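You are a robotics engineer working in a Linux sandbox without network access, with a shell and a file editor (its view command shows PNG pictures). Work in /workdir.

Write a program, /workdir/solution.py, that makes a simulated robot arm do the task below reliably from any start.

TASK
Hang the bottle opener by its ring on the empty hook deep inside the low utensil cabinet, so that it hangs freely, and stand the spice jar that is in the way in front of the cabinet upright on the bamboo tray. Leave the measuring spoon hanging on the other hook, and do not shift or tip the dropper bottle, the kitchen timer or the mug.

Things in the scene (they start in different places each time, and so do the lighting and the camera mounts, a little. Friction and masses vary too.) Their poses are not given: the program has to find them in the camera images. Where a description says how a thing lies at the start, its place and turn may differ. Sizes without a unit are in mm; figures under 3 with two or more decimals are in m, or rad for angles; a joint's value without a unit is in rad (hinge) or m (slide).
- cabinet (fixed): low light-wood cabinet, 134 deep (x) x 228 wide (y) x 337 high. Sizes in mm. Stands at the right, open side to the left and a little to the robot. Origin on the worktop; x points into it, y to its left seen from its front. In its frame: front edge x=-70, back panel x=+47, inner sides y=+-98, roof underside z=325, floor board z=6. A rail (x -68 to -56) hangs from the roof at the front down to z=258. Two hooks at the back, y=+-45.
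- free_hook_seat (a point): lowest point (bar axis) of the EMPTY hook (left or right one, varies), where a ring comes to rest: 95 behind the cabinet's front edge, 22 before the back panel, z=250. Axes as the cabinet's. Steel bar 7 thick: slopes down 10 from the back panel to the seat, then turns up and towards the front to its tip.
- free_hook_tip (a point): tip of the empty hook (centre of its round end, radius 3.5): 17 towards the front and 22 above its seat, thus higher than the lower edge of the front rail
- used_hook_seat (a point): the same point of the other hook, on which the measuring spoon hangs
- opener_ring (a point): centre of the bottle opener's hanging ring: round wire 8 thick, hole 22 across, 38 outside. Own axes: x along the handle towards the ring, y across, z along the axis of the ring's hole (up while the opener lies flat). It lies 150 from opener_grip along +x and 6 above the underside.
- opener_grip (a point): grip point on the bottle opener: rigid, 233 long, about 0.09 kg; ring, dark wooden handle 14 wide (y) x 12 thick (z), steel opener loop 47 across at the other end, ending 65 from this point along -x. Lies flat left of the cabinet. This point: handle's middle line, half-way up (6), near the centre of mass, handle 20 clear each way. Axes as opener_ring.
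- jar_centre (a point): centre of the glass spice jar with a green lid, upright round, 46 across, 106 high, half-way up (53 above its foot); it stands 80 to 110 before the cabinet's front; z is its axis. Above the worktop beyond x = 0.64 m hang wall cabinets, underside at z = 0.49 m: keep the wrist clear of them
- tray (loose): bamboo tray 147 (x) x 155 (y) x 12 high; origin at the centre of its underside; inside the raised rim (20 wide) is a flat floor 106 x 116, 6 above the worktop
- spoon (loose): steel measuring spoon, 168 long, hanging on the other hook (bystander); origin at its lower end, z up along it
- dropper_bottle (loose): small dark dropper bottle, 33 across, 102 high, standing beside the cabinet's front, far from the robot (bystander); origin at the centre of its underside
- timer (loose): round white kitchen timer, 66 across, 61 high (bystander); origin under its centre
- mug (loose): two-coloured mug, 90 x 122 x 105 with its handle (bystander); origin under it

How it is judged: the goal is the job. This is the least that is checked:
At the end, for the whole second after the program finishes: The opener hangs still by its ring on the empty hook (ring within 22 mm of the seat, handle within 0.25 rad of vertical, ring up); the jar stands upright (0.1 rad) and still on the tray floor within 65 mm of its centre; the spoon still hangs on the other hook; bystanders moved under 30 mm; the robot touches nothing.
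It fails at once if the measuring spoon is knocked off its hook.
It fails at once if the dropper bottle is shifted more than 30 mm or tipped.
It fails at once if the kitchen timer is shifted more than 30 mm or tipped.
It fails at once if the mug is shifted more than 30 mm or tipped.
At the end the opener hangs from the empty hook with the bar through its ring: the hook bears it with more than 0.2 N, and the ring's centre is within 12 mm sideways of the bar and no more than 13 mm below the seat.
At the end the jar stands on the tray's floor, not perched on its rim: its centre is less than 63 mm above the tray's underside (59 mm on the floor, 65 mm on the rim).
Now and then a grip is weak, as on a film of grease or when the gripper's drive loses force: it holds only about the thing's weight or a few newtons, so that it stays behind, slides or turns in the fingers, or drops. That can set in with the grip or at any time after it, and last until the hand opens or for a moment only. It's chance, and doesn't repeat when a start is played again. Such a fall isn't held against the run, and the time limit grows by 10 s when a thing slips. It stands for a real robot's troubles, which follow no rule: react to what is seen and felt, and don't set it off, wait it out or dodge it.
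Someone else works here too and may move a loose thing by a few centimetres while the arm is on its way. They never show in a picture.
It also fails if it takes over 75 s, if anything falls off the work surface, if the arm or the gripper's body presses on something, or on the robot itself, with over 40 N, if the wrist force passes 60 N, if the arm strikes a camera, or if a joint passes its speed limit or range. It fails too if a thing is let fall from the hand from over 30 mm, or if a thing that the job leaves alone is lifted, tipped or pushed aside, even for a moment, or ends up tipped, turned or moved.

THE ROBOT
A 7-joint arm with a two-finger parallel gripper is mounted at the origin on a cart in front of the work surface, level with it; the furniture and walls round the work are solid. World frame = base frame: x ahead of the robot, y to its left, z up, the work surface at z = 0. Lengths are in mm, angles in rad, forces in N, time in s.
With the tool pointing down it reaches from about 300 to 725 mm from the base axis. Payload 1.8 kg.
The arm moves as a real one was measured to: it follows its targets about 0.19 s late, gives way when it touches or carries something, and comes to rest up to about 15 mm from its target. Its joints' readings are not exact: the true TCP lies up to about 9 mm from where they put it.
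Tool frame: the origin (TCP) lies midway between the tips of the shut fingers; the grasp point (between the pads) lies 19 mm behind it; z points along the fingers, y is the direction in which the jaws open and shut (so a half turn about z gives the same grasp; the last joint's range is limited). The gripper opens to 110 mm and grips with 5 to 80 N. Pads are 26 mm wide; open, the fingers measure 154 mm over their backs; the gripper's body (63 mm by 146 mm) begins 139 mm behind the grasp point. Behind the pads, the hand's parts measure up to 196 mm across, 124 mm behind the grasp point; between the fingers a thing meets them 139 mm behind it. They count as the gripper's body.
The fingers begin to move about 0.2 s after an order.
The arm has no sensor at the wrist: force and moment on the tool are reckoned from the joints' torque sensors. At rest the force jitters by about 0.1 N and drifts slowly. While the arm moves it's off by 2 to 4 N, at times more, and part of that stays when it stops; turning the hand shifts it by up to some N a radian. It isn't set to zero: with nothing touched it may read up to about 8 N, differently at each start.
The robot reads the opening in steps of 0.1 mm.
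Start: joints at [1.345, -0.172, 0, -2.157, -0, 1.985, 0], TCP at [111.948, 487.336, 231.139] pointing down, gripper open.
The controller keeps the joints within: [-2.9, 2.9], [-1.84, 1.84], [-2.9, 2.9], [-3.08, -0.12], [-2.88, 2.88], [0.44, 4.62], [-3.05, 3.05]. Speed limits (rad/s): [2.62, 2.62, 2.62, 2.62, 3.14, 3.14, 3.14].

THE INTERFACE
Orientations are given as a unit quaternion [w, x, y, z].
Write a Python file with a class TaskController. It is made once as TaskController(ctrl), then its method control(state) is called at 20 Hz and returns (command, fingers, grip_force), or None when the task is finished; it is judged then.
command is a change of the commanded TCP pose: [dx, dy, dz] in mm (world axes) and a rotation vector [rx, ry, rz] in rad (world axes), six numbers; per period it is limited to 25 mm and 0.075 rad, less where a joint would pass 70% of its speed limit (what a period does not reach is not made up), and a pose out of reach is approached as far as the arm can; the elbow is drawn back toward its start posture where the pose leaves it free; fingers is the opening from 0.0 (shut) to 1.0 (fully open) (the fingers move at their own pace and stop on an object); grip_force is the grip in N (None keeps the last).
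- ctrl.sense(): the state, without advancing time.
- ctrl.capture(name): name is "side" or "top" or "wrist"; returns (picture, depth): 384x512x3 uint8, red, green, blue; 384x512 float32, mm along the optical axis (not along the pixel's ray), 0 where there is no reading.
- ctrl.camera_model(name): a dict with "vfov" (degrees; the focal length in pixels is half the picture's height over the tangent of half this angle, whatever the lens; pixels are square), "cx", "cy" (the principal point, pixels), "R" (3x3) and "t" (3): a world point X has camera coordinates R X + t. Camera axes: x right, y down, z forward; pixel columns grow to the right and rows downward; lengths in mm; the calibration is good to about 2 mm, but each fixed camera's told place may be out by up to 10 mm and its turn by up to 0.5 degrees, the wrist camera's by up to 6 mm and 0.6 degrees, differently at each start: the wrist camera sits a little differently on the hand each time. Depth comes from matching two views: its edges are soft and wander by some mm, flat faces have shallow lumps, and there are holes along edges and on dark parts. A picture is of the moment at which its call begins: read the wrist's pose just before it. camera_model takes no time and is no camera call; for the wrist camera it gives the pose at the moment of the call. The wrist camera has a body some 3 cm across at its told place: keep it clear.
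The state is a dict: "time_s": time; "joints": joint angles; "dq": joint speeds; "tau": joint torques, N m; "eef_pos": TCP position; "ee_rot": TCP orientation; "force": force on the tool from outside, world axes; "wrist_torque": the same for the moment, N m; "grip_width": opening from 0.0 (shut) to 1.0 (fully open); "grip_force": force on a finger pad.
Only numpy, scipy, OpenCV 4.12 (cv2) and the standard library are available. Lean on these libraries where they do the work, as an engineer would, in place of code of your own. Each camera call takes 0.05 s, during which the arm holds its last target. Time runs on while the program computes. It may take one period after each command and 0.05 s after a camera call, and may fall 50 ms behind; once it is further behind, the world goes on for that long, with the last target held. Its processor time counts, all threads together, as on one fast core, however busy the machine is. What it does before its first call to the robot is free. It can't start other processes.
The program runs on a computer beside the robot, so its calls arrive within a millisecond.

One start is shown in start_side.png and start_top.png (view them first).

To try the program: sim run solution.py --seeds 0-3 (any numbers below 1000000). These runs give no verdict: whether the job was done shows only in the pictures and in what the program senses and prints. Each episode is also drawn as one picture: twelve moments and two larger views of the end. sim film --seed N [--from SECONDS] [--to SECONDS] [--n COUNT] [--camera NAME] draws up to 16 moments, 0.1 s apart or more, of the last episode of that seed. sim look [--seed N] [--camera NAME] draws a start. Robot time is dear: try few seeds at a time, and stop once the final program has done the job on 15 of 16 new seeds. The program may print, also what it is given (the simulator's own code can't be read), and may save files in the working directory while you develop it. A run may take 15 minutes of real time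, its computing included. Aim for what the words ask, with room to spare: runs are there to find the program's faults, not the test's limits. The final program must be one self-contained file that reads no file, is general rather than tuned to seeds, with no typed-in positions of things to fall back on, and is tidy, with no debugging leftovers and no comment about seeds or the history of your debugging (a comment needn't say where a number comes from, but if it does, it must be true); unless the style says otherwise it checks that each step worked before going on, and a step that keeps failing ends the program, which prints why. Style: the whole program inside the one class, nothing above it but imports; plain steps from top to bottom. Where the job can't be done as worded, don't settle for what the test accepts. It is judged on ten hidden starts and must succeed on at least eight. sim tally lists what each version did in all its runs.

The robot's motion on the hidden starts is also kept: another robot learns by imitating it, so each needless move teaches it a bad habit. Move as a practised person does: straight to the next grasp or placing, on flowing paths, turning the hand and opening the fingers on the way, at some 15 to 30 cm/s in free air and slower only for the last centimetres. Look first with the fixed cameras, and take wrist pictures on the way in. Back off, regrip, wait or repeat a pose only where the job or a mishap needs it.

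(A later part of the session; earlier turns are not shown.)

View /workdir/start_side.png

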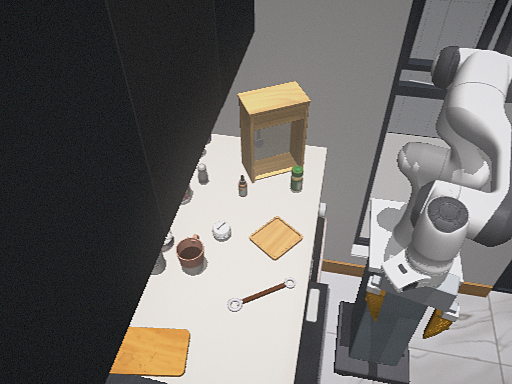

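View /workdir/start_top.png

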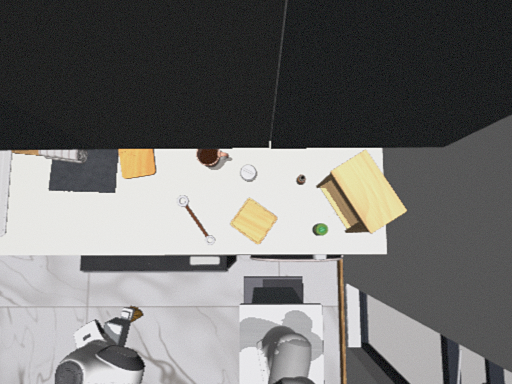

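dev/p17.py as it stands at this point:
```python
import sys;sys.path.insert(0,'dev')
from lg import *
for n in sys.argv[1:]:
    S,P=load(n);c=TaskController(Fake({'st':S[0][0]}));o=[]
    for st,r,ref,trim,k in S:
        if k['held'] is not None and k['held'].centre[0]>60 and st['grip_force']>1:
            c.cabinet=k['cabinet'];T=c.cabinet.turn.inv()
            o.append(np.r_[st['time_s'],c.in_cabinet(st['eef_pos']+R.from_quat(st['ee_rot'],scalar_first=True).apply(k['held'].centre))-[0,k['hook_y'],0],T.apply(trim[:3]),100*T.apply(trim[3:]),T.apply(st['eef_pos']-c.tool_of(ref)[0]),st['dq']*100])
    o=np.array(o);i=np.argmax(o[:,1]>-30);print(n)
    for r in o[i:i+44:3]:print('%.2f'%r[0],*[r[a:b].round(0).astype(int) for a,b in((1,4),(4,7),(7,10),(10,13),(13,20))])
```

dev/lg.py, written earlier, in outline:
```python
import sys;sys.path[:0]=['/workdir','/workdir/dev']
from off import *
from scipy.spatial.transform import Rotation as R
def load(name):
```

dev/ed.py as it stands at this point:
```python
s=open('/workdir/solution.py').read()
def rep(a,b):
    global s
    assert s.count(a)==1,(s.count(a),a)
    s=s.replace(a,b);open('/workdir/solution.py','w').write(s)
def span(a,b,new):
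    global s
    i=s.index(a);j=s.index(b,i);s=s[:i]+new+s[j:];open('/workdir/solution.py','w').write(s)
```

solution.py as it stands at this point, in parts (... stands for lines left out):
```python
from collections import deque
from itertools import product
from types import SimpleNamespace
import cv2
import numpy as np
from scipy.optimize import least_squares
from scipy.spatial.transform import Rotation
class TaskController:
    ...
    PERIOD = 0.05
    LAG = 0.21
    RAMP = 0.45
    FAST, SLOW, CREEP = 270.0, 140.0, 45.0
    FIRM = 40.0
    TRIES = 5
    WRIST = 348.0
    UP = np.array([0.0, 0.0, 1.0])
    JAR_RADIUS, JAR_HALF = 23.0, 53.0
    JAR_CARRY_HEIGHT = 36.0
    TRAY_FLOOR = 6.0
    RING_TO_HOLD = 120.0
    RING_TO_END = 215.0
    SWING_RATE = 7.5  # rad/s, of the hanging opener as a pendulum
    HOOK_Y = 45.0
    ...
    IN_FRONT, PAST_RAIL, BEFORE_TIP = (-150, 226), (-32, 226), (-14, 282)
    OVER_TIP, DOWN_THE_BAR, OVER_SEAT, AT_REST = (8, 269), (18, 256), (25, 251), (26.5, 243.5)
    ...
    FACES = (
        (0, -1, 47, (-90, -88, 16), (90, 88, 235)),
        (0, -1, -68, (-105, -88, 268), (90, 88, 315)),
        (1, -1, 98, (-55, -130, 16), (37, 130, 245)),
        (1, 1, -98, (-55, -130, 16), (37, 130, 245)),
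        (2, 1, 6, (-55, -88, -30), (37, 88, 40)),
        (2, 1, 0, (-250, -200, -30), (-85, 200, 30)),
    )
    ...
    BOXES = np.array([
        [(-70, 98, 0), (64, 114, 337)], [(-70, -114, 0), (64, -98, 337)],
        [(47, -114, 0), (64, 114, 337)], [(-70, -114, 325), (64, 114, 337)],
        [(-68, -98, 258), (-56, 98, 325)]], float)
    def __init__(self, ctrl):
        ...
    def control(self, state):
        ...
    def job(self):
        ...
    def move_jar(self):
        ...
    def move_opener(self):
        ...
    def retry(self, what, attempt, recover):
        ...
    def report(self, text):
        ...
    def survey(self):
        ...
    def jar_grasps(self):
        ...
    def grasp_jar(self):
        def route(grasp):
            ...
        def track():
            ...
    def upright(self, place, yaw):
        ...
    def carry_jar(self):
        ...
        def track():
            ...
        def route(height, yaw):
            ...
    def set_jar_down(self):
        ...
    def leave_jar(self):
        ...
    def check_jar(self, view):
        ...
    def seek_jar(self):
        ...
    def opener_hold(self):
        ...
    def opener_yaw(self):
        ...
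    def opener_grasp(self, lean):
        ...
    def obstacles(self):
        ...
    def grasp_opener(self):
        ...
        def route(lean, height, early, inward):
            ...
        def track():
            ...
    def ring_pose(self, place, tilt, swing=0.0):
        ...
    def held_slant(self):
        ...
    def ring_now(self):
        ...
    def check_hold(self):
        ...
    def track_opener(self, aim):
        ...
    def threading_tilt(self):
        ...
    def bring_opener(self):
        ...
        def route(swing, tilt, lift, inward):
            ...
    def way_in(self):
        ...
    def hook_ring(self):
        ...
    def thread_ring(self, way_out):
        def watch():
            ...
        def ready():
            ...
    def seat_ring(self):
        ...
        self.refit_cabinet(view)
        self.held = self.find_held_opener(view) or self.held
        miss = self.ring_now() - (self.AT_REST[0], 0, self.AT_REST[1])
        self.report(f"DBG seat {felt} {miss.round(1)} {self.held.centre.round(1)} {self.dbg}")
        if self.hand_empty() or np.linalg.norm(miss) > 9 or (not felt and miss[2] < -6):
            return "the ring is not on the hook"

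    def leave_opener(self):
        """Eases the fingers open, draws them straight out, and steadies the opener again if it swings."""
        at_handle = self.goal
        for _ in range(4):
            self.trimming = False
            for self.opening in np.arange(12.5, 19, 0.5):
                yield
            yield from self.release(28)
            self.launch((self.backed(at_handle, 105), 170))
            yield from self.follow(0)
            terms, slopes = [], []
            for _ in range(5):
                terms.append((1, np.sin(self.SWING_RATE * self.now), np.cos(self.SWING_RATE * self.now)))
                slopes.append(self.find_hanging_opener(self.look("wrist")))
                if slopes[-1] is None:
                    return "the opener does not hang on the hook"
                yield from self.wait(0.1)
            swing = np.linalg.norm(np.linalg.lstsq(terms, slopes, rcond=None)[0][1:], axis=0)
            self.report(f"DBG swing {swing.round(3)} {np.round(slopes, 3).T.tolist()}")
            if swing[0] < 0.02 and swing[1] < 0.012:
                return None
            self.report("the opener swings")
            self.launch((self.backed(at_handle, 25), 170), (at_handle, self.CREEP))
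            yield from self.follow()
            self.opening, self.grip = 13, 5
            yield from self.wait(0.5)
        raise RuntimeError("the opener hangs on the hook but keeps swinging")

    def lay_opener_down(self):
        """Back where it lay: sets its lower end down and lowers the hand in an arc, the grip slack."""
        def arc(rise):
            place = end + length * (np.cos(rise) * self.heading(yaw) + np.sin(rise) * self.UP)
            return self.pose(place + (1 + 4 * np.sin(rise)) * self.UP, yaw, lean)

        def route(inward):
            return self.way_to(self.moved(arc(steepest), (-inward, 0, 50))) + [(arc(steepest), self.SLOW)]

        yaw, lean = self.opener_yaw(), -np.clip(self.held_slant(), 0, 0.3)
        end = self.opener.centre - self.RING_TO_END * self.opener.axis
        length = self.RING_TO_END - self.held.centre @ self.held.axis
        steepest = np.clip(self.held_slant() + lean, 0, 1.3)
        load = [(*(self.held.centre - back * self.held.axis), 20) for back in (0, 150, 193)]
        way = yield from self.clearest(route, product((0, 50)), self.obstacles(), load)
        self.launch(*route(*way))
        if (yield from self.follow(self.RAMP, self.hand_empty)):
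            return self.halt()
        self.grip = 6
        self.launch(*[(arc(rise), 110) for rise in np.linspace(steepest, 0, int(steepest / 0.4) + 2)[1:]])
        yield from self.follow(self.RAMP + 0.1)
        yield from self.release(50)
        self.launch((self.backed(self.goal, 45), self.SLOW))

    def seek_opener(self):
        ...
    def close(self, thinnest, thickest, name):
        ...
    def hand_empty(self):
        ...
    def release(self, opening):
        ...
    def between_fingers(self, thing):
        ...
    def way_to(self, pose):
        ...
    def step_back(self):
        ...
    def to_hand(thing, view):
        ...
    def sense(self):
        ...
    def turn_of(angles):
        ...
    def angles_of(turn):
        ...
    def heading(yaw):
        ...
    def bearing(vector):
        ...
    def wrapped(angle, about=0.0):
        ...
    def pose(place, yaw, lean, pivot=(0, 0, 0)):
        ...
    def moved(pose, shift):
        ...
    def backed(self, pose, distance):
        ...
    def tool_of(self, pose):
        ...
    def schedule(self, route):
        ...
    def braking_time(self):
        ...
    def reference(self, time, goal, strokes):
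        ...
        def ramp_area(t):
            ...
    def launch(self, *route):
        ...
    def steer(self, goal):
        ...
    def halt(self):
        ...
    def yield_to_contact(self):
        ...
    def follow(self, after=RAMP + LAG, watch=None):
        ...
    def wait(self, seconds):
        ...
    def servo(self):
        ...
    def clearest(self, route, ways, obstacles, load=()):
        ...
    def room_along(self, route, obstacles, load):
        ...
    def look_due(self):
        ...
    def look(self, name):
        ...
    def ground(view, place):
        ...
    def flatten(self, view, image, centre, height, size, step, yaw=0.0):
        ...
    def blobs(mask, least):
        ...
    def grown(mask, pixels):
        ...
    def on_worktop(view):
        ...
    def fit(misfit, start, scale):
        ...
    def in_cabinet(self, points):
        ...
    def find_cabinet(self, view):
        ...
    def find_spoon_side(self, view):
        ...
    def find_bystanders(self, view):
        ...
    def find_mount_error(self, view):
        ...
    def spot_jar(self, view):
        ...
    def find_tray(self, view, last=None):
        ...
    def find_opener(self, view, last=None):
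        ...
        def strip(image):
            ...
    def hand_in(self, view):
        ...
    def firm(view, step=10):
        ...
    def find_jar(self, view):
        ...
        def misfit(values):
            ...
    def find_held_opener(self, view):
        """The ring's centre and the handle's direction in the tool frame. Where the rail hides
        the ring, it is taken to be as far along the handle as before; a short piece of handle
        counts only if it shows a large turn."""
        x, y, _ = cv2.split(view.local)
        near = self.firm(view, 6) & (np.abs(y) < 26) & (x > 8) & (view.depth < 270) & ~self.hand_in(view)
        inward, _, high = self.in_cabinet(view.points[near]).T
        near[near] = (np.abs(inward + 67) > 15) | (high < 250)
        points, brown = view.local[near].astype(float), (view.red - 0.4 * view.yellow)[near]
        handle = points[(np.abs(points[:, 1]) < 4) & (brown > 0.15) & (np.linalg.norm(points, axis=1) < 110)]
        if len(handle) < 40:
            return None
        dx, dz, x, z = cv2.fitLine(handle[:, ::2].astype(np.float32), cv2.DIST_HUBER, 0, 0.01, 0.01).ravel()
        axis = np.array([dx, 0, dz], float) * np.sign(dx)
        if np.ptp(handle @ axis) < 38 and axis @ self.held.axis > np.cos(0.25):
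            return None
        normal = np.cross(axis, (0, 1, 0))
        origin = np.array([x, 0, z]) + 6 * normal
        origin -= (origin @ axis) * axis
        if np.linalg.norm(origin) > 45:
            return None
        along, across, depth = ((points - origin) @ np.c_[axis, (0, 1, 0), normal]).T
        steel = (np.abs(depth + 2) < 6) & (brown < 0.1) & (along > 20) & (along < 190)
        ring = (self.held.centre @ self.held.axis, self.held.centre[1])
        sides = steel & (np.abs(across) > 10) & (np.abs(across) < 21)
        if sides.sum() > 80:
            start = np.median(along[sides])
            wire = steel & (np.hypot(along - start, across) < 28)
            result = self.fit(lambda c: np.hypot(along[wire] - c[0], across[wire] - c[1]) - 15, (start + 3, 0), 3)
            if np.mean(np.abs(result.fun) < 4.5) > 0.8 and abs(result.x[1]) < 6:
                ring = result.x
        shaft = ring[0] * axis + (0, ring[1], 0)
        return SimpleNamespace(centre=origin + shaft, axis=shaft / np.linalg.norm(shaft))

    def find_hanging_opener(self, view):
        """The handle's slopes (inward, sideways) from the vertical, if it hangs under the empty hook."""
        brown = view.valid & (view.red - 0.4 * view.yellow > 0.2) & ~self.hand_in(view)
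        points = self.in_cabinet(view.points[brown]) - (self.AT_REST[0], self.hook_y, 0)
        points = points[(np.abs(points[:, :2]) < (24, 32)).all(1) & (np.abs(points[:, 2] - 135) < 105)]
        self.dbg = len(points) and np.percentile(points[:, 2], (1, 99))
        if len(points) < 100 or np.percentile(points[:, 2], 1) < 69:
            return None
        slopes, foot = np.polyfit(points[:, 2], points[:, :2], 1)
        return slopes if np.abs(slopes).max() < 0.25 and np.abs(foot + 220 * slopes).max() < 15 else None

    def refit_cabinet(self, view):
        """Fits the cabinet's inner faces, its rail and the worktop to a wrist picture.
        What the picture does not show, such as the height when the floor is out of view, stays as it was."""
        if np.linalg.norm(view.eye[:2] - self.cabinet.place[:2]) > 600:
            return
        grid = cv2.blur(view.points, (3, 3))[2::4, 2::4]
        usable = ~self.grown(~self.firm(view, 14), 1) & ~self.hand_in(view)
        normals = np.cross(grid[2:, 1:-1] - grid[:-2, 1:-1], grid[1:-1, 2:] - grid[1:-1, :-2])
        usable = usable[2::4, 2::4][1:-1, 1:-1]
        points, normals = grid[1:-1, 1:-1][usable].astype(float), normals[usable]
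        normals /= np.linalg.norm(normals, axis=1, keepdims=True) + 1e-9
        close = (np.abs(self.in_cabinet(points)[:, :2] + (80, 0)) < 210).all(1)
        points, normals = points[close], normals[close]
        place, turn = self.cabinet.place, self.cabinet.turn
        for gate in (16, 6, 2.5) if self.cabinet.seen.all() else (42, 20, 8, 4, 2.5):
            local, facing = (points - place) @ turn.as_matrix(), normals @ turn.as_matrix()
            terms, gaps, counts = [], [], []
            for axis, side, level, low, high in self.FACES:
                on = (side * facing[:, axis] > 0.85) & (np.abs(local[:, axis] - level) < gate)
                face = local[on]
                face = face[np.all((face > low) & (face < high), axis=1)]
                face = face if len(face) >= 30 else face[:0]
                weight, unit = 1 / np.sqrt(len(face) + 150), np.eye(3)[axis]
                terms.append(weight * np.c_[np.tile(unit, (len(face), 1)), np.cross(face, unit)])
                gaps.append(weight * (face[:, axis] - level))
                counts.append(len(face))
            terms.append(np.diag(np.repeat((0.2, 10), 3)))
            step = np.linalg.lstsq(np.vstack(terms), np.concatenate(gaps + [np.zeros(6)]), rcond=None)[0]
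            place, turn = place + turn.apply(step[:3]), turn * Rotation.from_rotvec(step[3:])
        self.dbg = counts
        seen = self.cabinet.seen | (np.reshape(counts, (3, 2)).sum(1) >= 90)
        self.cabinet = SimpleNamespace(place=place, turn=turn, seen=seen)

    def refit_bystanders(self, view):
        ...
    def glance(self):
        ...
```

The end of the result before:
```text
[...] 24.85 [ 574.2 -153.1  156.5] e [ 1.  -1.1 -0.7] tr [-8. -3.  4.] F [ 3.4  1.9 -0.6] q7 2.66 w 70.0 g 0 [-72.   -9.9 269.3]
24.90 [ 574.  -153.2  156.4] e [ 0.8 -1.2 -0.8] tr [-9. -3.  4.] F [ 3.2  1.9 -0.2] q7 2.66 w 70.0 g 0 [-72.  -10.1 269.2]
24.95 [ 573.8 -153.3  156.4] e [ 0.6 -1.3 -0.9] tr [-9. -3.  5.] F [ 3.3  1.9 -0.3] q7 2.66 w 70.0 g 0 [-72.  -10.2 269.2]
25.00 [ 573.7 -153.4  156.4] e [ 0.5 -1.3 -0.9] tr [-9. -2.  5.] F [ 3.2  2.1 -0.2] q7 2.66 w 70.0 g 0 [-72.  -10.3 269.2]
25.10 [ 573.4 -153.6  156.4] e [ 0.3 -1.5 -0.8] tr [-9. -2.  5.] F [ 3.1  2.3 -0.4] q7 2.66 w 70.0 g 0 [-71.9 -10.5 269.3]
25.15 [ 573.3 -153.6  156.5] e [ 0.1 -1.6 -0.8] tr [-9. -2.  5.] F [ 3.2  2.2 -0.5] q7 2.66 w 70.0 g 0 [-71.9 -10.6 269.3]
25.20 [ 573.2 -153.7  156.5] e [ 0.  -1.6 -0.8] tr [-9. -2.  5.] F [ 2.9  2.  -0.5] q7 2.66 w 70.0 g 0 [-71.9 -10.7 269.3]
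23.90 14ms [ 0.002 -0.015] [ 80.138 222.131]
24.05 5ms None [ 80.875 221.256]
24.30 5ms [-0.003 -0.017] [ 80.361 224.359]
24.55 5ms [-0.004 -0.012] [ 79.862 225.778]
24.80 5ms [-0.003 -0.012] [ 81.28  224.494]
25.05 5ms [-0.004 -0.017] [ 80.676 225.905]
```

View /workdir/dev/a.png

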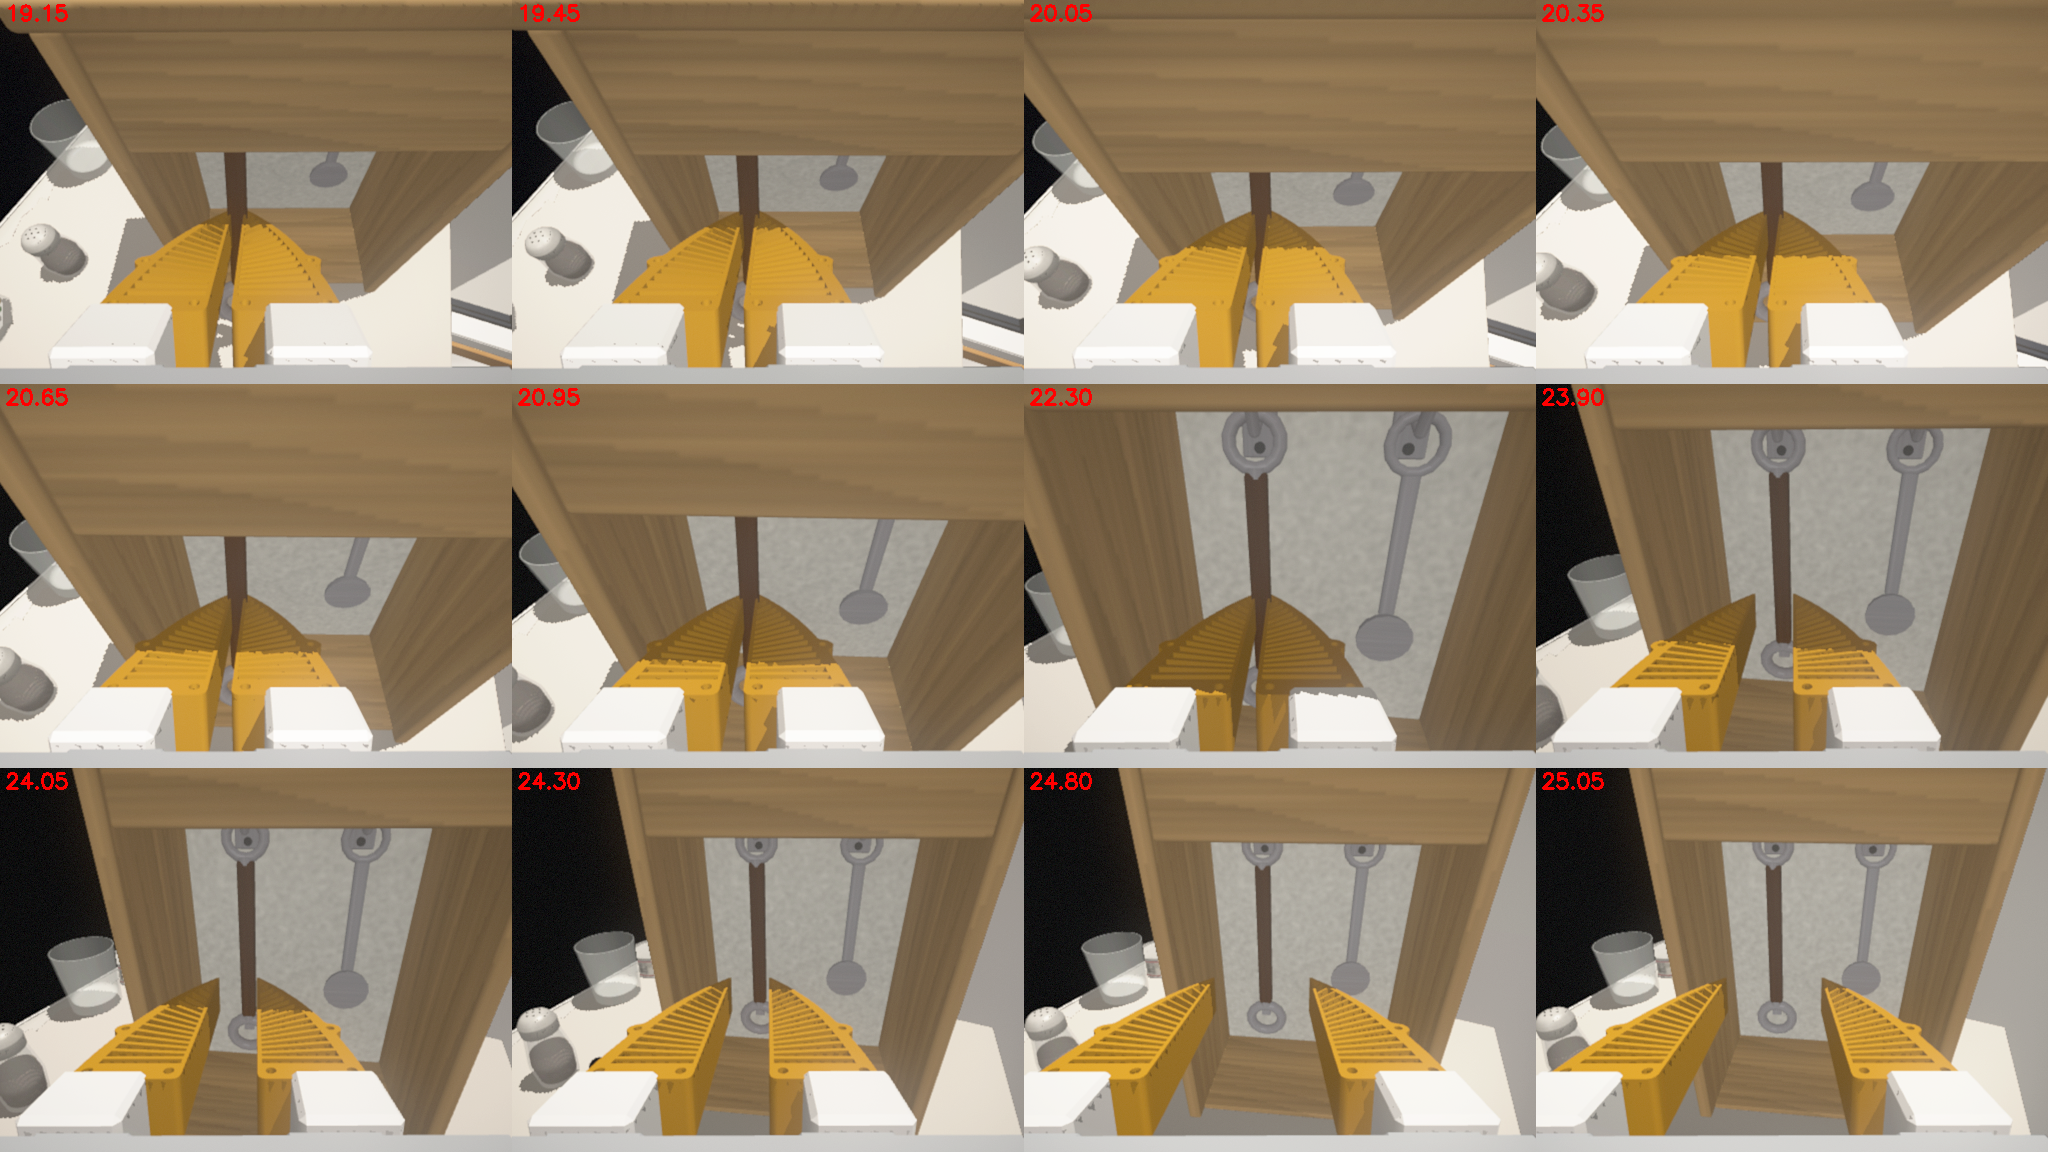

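```bash
cd /workdir && python3 dev/p17.py 19356556 19356516 19513595 | cut -c1-120; cat > dev/p18.py <<'E'
import sys;sys.path.insert(0,'dev')
from lg import *
S,P=load(sys.argv[1])
for p in P:
    t=p[1]['time_s']
    if p[0]=='wrist' and float(sys.argv[2])<t<float(sys.argv[3]):
        c=ctl(S,P,t);v=c.look('wrist')
        brown = v.valid & (v.red - 0.4 * v.yellow > 0.2) & ~c.hand_in(v)
        q = c.in_cabinet(v.points[brown]) - (26.5, c.hook_y, 0)
        q = q[(np.abs(q[:, :2]) < (24, 32)).all(1) & (np.abs(q[:, 2] - 135) < 105)]
        s,f=np.polyfit(q[:,2],q[:,:2],1);print('%.2f'%t,len(q),s.round(3),(f+220*s).round(1),np.percentile(q[:,1],(1,50,99)).round(1))
E
python3 dev/p18.py 19356516 23.5 26;python3 dev/p18.py 19356455 23 29
```

```text
19356556
16.70 [-27  -4 240] [-3  3  0] [2 0 0] [ 1 -3  1] [  2   0 -13  11  -3   0  -7]
16.85 [-21   0 249] [-3  3  1] [ 1 -1  0] [ 0  2 -5] [ 10  -5 -16   8   0   0 -19]
17.05 [-14   5 268] [-3  2  3] [ 1 -1  0] [ 1  6 -5] [ 11 -15 -13   2   0  -8 -11]
17.20 [-13   4 279] [-4 -1  4] [ 0 -1  0] [ 1  5 -2] [ 11  -8  -8   0   0 -10  -4]
17.40 [-15   4 282] [-4 -3  4] [ 0 -1  0] [-1  5  0] [ 8  0 -4  0  0 -5  0]
17.60 [-17   3 283] [-1  0  2] [ 1  0 -1] [-1  3  0] [  8   0 -10   0   0  -3  -1]
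17.75 [-15   1 283] [-1 -1  2] [ 1  0 -1] [0 2 0] [ 4  0 -8  0  0  0  0]
17.95 [-12  -3 283] [-2 -1  2] [ 1  0 -1] [ 2 -1  1] [  5   1 -10   0   0   0  -1]
18.10 [ -9  -6 280] [-3  0  1] [0 0 0] [ 1 -4  0] [  3   6 -11   0   0   0  -6]
18.30 [ -2  -8 274] [-3  3  2] [0 0 1] [ 0 -7 -1] [  0  11 -10   4 -12   6   0]
18.50 [  6  -4 270] [-3  5  2] [1 0 1] [ 0 -5  0] [  0  13  -8   6 -22   3   5]
18.65 [ 10  -2 268] [-3  6  2] [1 0 1] [ 1 -4  0] [  0  13  -2   3 -35   0  30]
18.85 [ 13  -1 263] [-3  7  2] [1 0 1] [ 0 -2  0] [  1  15  -2   1 -34   0  33]
19.00 [ 15   0 259] [-3  8  2] [2 0 1] [-1 -1 -1] [  1  15  -3   2 -45   0  39]
19.20 [ 18   1 255] [-3  7  2] [2 0 0] [-1  1 -2] [  3  13  -3   0 -41   0  35]
19356516
18.20 [-29  -2 233] [-4  0  2] [1 0 0] [ 0 -3  1] [  0   0   8   0 -66   0  50]
18.40 [-24   4 251] [-4  0  2] [1 0 0] [-2  5  3] [  0   5  11  -4 -68 -13  57]
18.60 [-17   0 269] [-4  0  1] [1 0 0] [-1  1  1] [  0   9  11  -3 -68 -20  61]
18.75 [-15   1 274] [-3 -1  2] [ 1 -1  0] [-4  2 -3] [  0   6   4   0 -34 -11  27]
18.95 [-13  -1 281] [-5 -2  2] [1 0 0] [-1  0 -1] [ 0  1  2  0 -5 -4  6]
19.10 [-14   0 281] [-4 -3  2] [1 0 0] [-2  1 -1] [0 0 1 0 0 0 0]
19.30 [-14   0 280] [-3 -3  3] [ 0 -1  0] [-3  0  0] [-1  2  0  0 -3  0  0]
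19.50 [ -8  -3 278] [-1 -2  3] [ 1 -1  0] [-2 -4  0] [-6  6 -3  0 -7  0  3]
19.65 [ -1  -6 274] [-1  0  3] [ 1 -1  0] [-1 -7  0] [-6  6 -4  0 -7 13  1]
19.85 [  6  -5 270] [-1  2  3] [ 1 -1  0] [ 0 -6  0] [ -4   8  -2   3 -12   3   9]
20.00 [ 10  -4 269] [-1  4  2] [ 2 -1  0] [ 0 -5  2] [  0  12  -1   2 -23   0  22]
20.20 [ 13  -3 262] [0 5 2] [2 0 0] [-1 -3  0] [  0  14  -1   2 -19   0  19]
20.40 [ 17  -1 258] [0 6 2] [2 0 0] [ 0 -1 -1] [  0  14  -2   0 -35   0  31]
20.55 [ 19   1 254] [0 6 3] [2 0 0] [ 0  2 -2] [  0  15  -1   0 -45   0  36]
20.75 [ 23   3 253] [0 5 3] [ 2 -1  0] [ 2  4 -2] [  4  18  -2   0 -36 -16  34]
19513595
16.00 [-27  -1 238] [-2  5  0] [ 2 -1  0] [ 0 -1 -1] [  0  -2  -6  10   0   0 -13]
16.15 [-22   3 248] [-2  5  1] [ 2 -2  0] [-1  3 -6] [  0 -11  -5   4   0   0 -15]
16.35 [-16   6 268] [-1  3  3] [ 1 -2  0] [ 0  6 -5] [  2 -16  -6   0   0  -4 -13]
16.50 [-13   5 279] [-2  0  4] [ 1 -3 -1] [ 0  6 -1] [ 5 -7 -3  0  0 -8 -4]
16.70 [-15   5 282] [-1 -3  4] [ 0 -3 -1] [-1  5  0] [ 5  0 -2 -1  0 -3  0]
16.90 [-15   3 281] [-1 -5  4] [ 0 -3 -2] [-1  3  0] [ 4  0 -5  0  0 -3  0]
17.05 [-14   2 281] [0 1 2] [ 2 -1 -1] [0 2 0] [ 3  0 -4  0  0  0  0]
17.25 [-12   0 281] [-1  1  2] [ 1 -1 -1] [1 1 0] [ 3  0 -5  0  0  0  0]
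17.40 [-10  -1 281] [-1  1  2] [ 1 -1 -1] [ 1 -1  1] [ 1  1 -6  0  0  0  0]
17.60 [ -5  -4 279] [-2  2  1] [ 1 -1 -1] [ 1 -4  1] [ 0  6 -7  0 -8  6  0]
17.80 [  2  -3 273] [-2  4  1] [ 2 -2 -1] [ 0 -5  0] [  0   8  -9   1 -11   7   2]
17.95 [  6  -4 269] [-2  6  1] [ 2 -2 -1] [ 0 -5  0] [  0   9  -5   3 -17   1  12]
18.15 [ 11  -2 266] [-2  7  1] [ 2 -2 -1] [ 0 -3  1] [  2  13  -4   2 -20   0  20]
18.30 [ 13  -1 261] [-1  8  1] [ 2 -2 -1] [-1 -2  0] [  3  14  -5   1 -27   0  25]
18.50 [ 17   1 255] [-1  8  2] [ 2 -2 -1] [-2  0 -3] [  3  13  -4   1 -24   0  20]
23.90 298 [ 0.002 -0.015] [-4.7  0.4] [-4.2  2.   8.2]
24.05 99 [-0.002 -0.037] [-5.  -0.8] [-2.6  3.2  9.8]
24.30 114 [-0.003 -0.017] [-4.6  2.4] [-2.2  4.1 11.1]
24.55 139 [-0.004 -0.012] [-5.1  2.4] [-2.7  3.4 10. ]
24.80 108 [-0.003 -0.012] [-4.7  2.8] [-2.2  3.5  9.7]
25.05 101 [-0.004 -0.017] [-4.8  2.3] [-2.5  3.8 11.8]
23.25 2259 [-0.004 -0.015] [-4.4  1.3] [-4.4  2.2  8.6]
23.40 1660 [-0.007 -0.02 ] [-4.5  2.2] [-3.4  3.5  9.9]
23.55 1401 [-0.004 -0.012] [-4.4  2.1] [-3.8  2.9  8.4]
23.70 1264 [-0.005  0.006] [-4.1  1.9] [-5.   1.5  7.5]
23.85 1335 [-0.012  0.011] [-4.5  1.9] [-5.   1.2  7.6]
27.75 2102 [-0.001 -0.015] [-4.6  0.4] [-5.4  1.4  7.1]
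27.90 1618 [-0.004 -0.012] [-4.6  0.8] [-4.8  1.4  7.6]
28.05 1426 [-0.007 -0.014] [-4.4  1.6] [-4.2  2.5  8.1]
28.20 1340 [-0.006 -0.015] [-4.6  1.8] [-3.7  2.8  8.4]
28.35 1304 [-0.008 -0.004] [-4.6  2.5] [-3.7  2.8  8.5]
```

```bash
cd /workdir && cat > dev/p19.py <<'E'
import sys;sys.path.insert(0,'dev')
from lg import *
for n in sys.argv[1:]:
    S,P=load(n);W=[p for p in P if p[0]=='wrist']
    t=W[-1][1]['time_s']
    c=ctl(S,P,t);v=c.look('wrist')
    ok=c.firm(v,8)&~c.hand_in(v);q=c.in_cabinet(v.points[ok])-(26.5,c.hook_y,0);b=(v.red-.4*v.yellow)[ok]
    box=(np.abs(q[:,0]+6)<17)&(np.abs(q[:,1])<28)
    h=box&(abs(q[:,2]-150)<65);l=box&(abs(q[:,2]-45)<25)
    print(n,h.sum(),np.percentile(b[h],(5,25,50,95)).round(2),l.sum(),np.percentile(b[l],(5,50,95)).round(2) if l.any() else '',np.histogram(q[box,2],np.arange(10,100,8))[0],np.percentile(q[h,0],(1,50,99)).round(1))
E
python3 dev/p19.py $(ls logs | grep '^19.*pkl$' | cut -d. -f1)
```

```text
19062233 1028 [0.21 0.28 0.32 0.42] 245 [0.06 0.09 0.11] [ 0  0  0 81 36 33 53 93 66 60 35] [-6.9 -5.3 -2.9]
19062402 1282 [0.35 0.4  0.43 0.5 ] 242 [0.02 0.03 0.05] [ 0  0  8 69 40 30 56 85 52 52 53] [-7.4 -5.7 -3.1]
19063111 1353 [0.15 0.19 0.21 0.27] 282 [-0.03 -0.02  0.01] [  0   0   0  96  39  27  69 108  58  58  66] [-7.6 -5.9 -3. ]
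19063186 1115 [0.29 0.34 0.38 0.47] 222 [-0.02 -0.    0.01] [ 0  0  1 48 32 48 59 67 41 52 51] [-6.6 -4.9 -2.8]
19356305 1253 [0.19 0.22 0.24 0.3 ] 253 [-0.07 -0.06 -0.04] [  0   0   3  76  29  28  60 104  46  55  62] [-6.9 -5.3 -2.6]
19356455 1103 [0.18 0.24 0.27 0.37] 228 [-0.09 -0.07 -0.05] [ 0  0  2 72 32 26 49 79 36 30 50] [-6.8 -4.9 -2.8]
Traceback (most recent call last):
  File "/workdir/dev/p19.py", line 10, in <module>
    print(n,h.sum(),np.percentile(b[h],(5,25,50,95)).round(2),l.sum(),np.percentile(b[l],(5,50,95)).round(2) if l.any() else '',np.histogram(q[box,2],np.arange(10,100,8))[0],np.percentile(q[h,0],(1,50,99)).round(1))
                    ~~~~~~~~~~~~~^^^^^^^^^^^^^^^^^^^
IndexError: index -1 is out of bounds for axis 0 with size 0
```

```bash
cd /workdir && cat > dev/patch6.py <<'E'
import sys;sys.path.insert(0,'dev')
from ed import *
span("    def find_hanging_opener","    def refit_cabinet",'''    def find_hanging_opener(self, view):
        """The handle's slopes (inward, sideways) from the vertical, if it hangs under the empty hook,
        clear of the cabinet's floor."""
        points = self.in_cabinet(view.points[self.firm(view, 8) & ~self.hand_in(view)]) - (self.AT_REST[0] - 6, self.hook_y, 0)
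        points = points[(np.abs(points[:, :2]) < (18, 30)).all(1)]
        handle = points[np.abs(points[:, 2] - 150) < 65]
        if len(handle) < 150 or np.sum(np.abs(points[:, 2] - 18) < 6) > 15:
            return None
        slopes, foot = np.polyfit(handle[:, 2], handle[:, :2], 1)
        return slopes if np.abs(slopes).max() < 0.2 and np.abs(foot + 220 * slopes).max() < 15 else None

''')
rep('''        handle = points[(np.abs(points[:, 1]) < 4) & (brown > 0.15) & (np.linalg.norm(points, axis=1) < 110)]
''','''        wood = (np.abs(points[:, 1]) < 4) & (brown > 0.09) & (np.linalg.norm(points, axis=1) < 100)
        handle = points[wood]
''')
rep("(brown < 0.1) & (along > 20)","(brown < np.median(brown[wood]) - 0.1) & (along > 20)")
span("    def leave_opener","    def lay_opener_down",'''    def leave_opener(self):
        """Eases the fingers open, draws them straight out, and steadies the opener again if it swings."""
        at_handle = self.goal
        for _ in range(4):
            self.trimming = False
            for opening in np.arange(12.8, 24, 0.6):
                self.opening = opening
                yield
            yield from self.release(28)
            self.launch((self.backed(at_handle, 105), 170))
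            yield from self.follow(0.1)
            swing = yield from self.measure_swing()
            if swing is None:
                return "the opener does not hang on the hook"
            if swing[0] < 0.025 and swing[1] < 0.014:
                return None
            self.report("the opener swings")
            self.launch((self.backed(at_handle, 25), 170), (at_handle, self.CREEP))
            yield from self.follow()
            self.opening, self.grip = 13, 5
            yield from self.wait(0.5)
        raise RuntimeError("the opener hangs on the hook but keeps swinging")

    def measure_swing(self):
        """The hanging opener's swing (inward, sideways), from pictures over most of one beat."""
        terms, slopes = [], []
        for _ in range(8):
            phase = self.SWING_RATE * self.now
            slope = self.find_hanging_opener(self.look("wrist"))
            if slope is not None:
                terms.append((1, np.sin(phase), np.cos(phase)))
                slopes.append(slope)
            if len(slopes) == 5:
                self.report(f"DBG swing {np.linalg.norm(np.linalg.lstsq(terms, slopes, rcond=None)[0][1:], axis=0).round(3)} {np.round(slopes, 3).T.tolist()}")
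                return np.linalg.norm(np.linalg.lstsq(terms, slopes, rcond=None)[0][1:], axis=0)
            yield from self.wait(0.1)

''')
E
python3 dev/patch6.py; python3 dev/p13.py 19356516 23.5 26 'c.find_hanging_opener(v)';python3 dev/p13.py 19356455 23 29 'c.find_hanging_opener(v)'; for l in 19356516 19063111 19062233; do python3 dev/p13.py $l 12.3 22.5 '(lambda h: h and (h.centre.round(1).tolist(),h.axis.round(2).tolist()))(c.find_held_opener(v))' | awk 'NR%2==0'; done
```

```text
23.90 83ms [ 0.001 -0.013] 
24.05 108ms [-0.001 -0.016] 
24.30 107ms [ 0.001 -0.01 ] 
24.55 96ms [-0.003 -0.01 ] 
24.80 96ms [-0.002 -0.013] 
25.05 96ms [-0.002 -0.016] 
23.25 43ms [-0.004 -0.009] 
23.40 59ms [-0.002 -0.017] 
23.55 59ms [ 0.001 -0.006] 
23.70 59ms [0.001 0.016] 
23.85 59ms [-0.003  0.018] 
27.75 60ms [ 0.001 -0.01 ] 
27.90 60ms [ 0.    -0.009] 
28.05 58ms [ 0.001 -0.005] 
28.20 59ms [-0.002 -0.006] 
28.35 51ms [-0.002 -0.002] 
12.75 8ms None 
14.65 26ms ([114.1, -0.8, -31.7], [0.97, -0.01, -0.24]) 
15.25 21ms ([113.5, -0.7, -33.1], [0.97, -0.01, -0.25]) 
15.85 17ms ([113.5, -0.7, -33.0], [0.97, -0.01, -0.25]) 
16.45 17ms ([113.5, -0.6, -33.0], [0.97, -0.01, -0.25]) 
17.05 15ms ([113.4, -0.6, -32.8], [0.97, -0.01, -0.25]) 
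17.65 17ms ([113.3, -0.8, -32.7], [0.97, -0.01, -0.25]) 
18.25 10ms ([113.4, -0.8, -32.6], [0.97, -0.01, -0.25]) 
18.85 9ms ([113.4, -0.8, -32.5], [0.97, -0.01, -0.25]) 
19.45 10ms ([113.4, -0.8, -32.7], [0.97, -0.01, -0.25]) 
20.05 8ms None 
20.65 8ms ([113.5, -0.8, -32.3], [0.97, -0.01, -0.24]) 
21.25 10ms ([113.5, -0.8, -32.1], [0.97, -0.01, -0.24]) 
12.80 23ms ([119.5, -0.8, -31.6], [0.98, -0.01, -0.22]) 
13.40 18ms ([119.3, -0.9, -31.5], [0.98, -0.01, -0.22]) 
14.00 18ms ([119.3, -0.9, -31.5], [0.98, -0.01, -0.22]) 
14.60 19ms ([119.2, -0.7, -31.5], [0.98, -0.01, -0.22]) 
15.20 17ms ([119.3, -0.7, -31.5], [0.98, -0.01, -0.22]) 
15.80 19ms ([119.2, -0.6, -31.5], [0.98, -0.01, -0.22]) 
16.40 16ms ([119.2, -0.7, -31.4], [0.98, -0.01, -0.22]) 
17.00 18ms ([119.3, -0.7, -31.5], [0.98, -0.01, -0.22]) 
17.60 17ms ([119.1, -0.6, -31.5], [0.98, -0.0, -0.22]) 
18.20 17ms ([119.5, -0.7, -31.5], [0.98, -0.01, -0.22]) 
18.80 10ms ([119.5, -0.7, -31.8], [0.97, -0.01, -0.22]) 
19.40 10ms ([119.5, -0.7, -31.9], [0.97, -0.01, -0.22]) 
20.00 9ms ([119.5, -0.7, -31.9], [0.97, -0.01, -0.22]) 
20.60 9ms ([119.6, -0.7, -31.5], [0.98, -0.01, -0.22]) 
21.20 11ms ([119.7, -0.7, -31.3], [0.98, -0.01, -0.22]) 
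12.70 18ms ([113.9, -0.0, -30.8], [0.97, -0.0, -0.23]) 
13.30 14ms ([113.8, -0.1, -30.8], [0.97, -0.0, -0.23]) 
13.90 18ms ([113.8, -0.0, -30.7], [0.97, -0.0, -0.23]) 
14.50 18ms ([113.9, 0.1, -30.7], [0.97, 0.0, -0.23]) 
15.10 16ms ([113.8, 0.3, -30.6], [0.97, 0.0, -0.23]) 
15.70 10ms ([114.1, -0.2, -30.7], [0.97, -0.0, -0.23]) 
16.30 10ms ([114.2, -0.2, -30.5], [0.97, -0.0, -0.23]) 
16.90 8ms ([114.1, -0.2, -30.7], [0.97, -0.0, -0.23]) 
17.50 9ms ([114.0, -0.2, -31.3], [0.97, -0.0, -0.23]) 
18.10 10ms ([114.2, -0.2, -30.3], [0.98, -0.0, -0.22]) 
20.35 19ms ([113.8, 0.0, -28.4], [0.98, 0.0, -0.21]) 
22.10 8ms None 
22.40 7ms None
```

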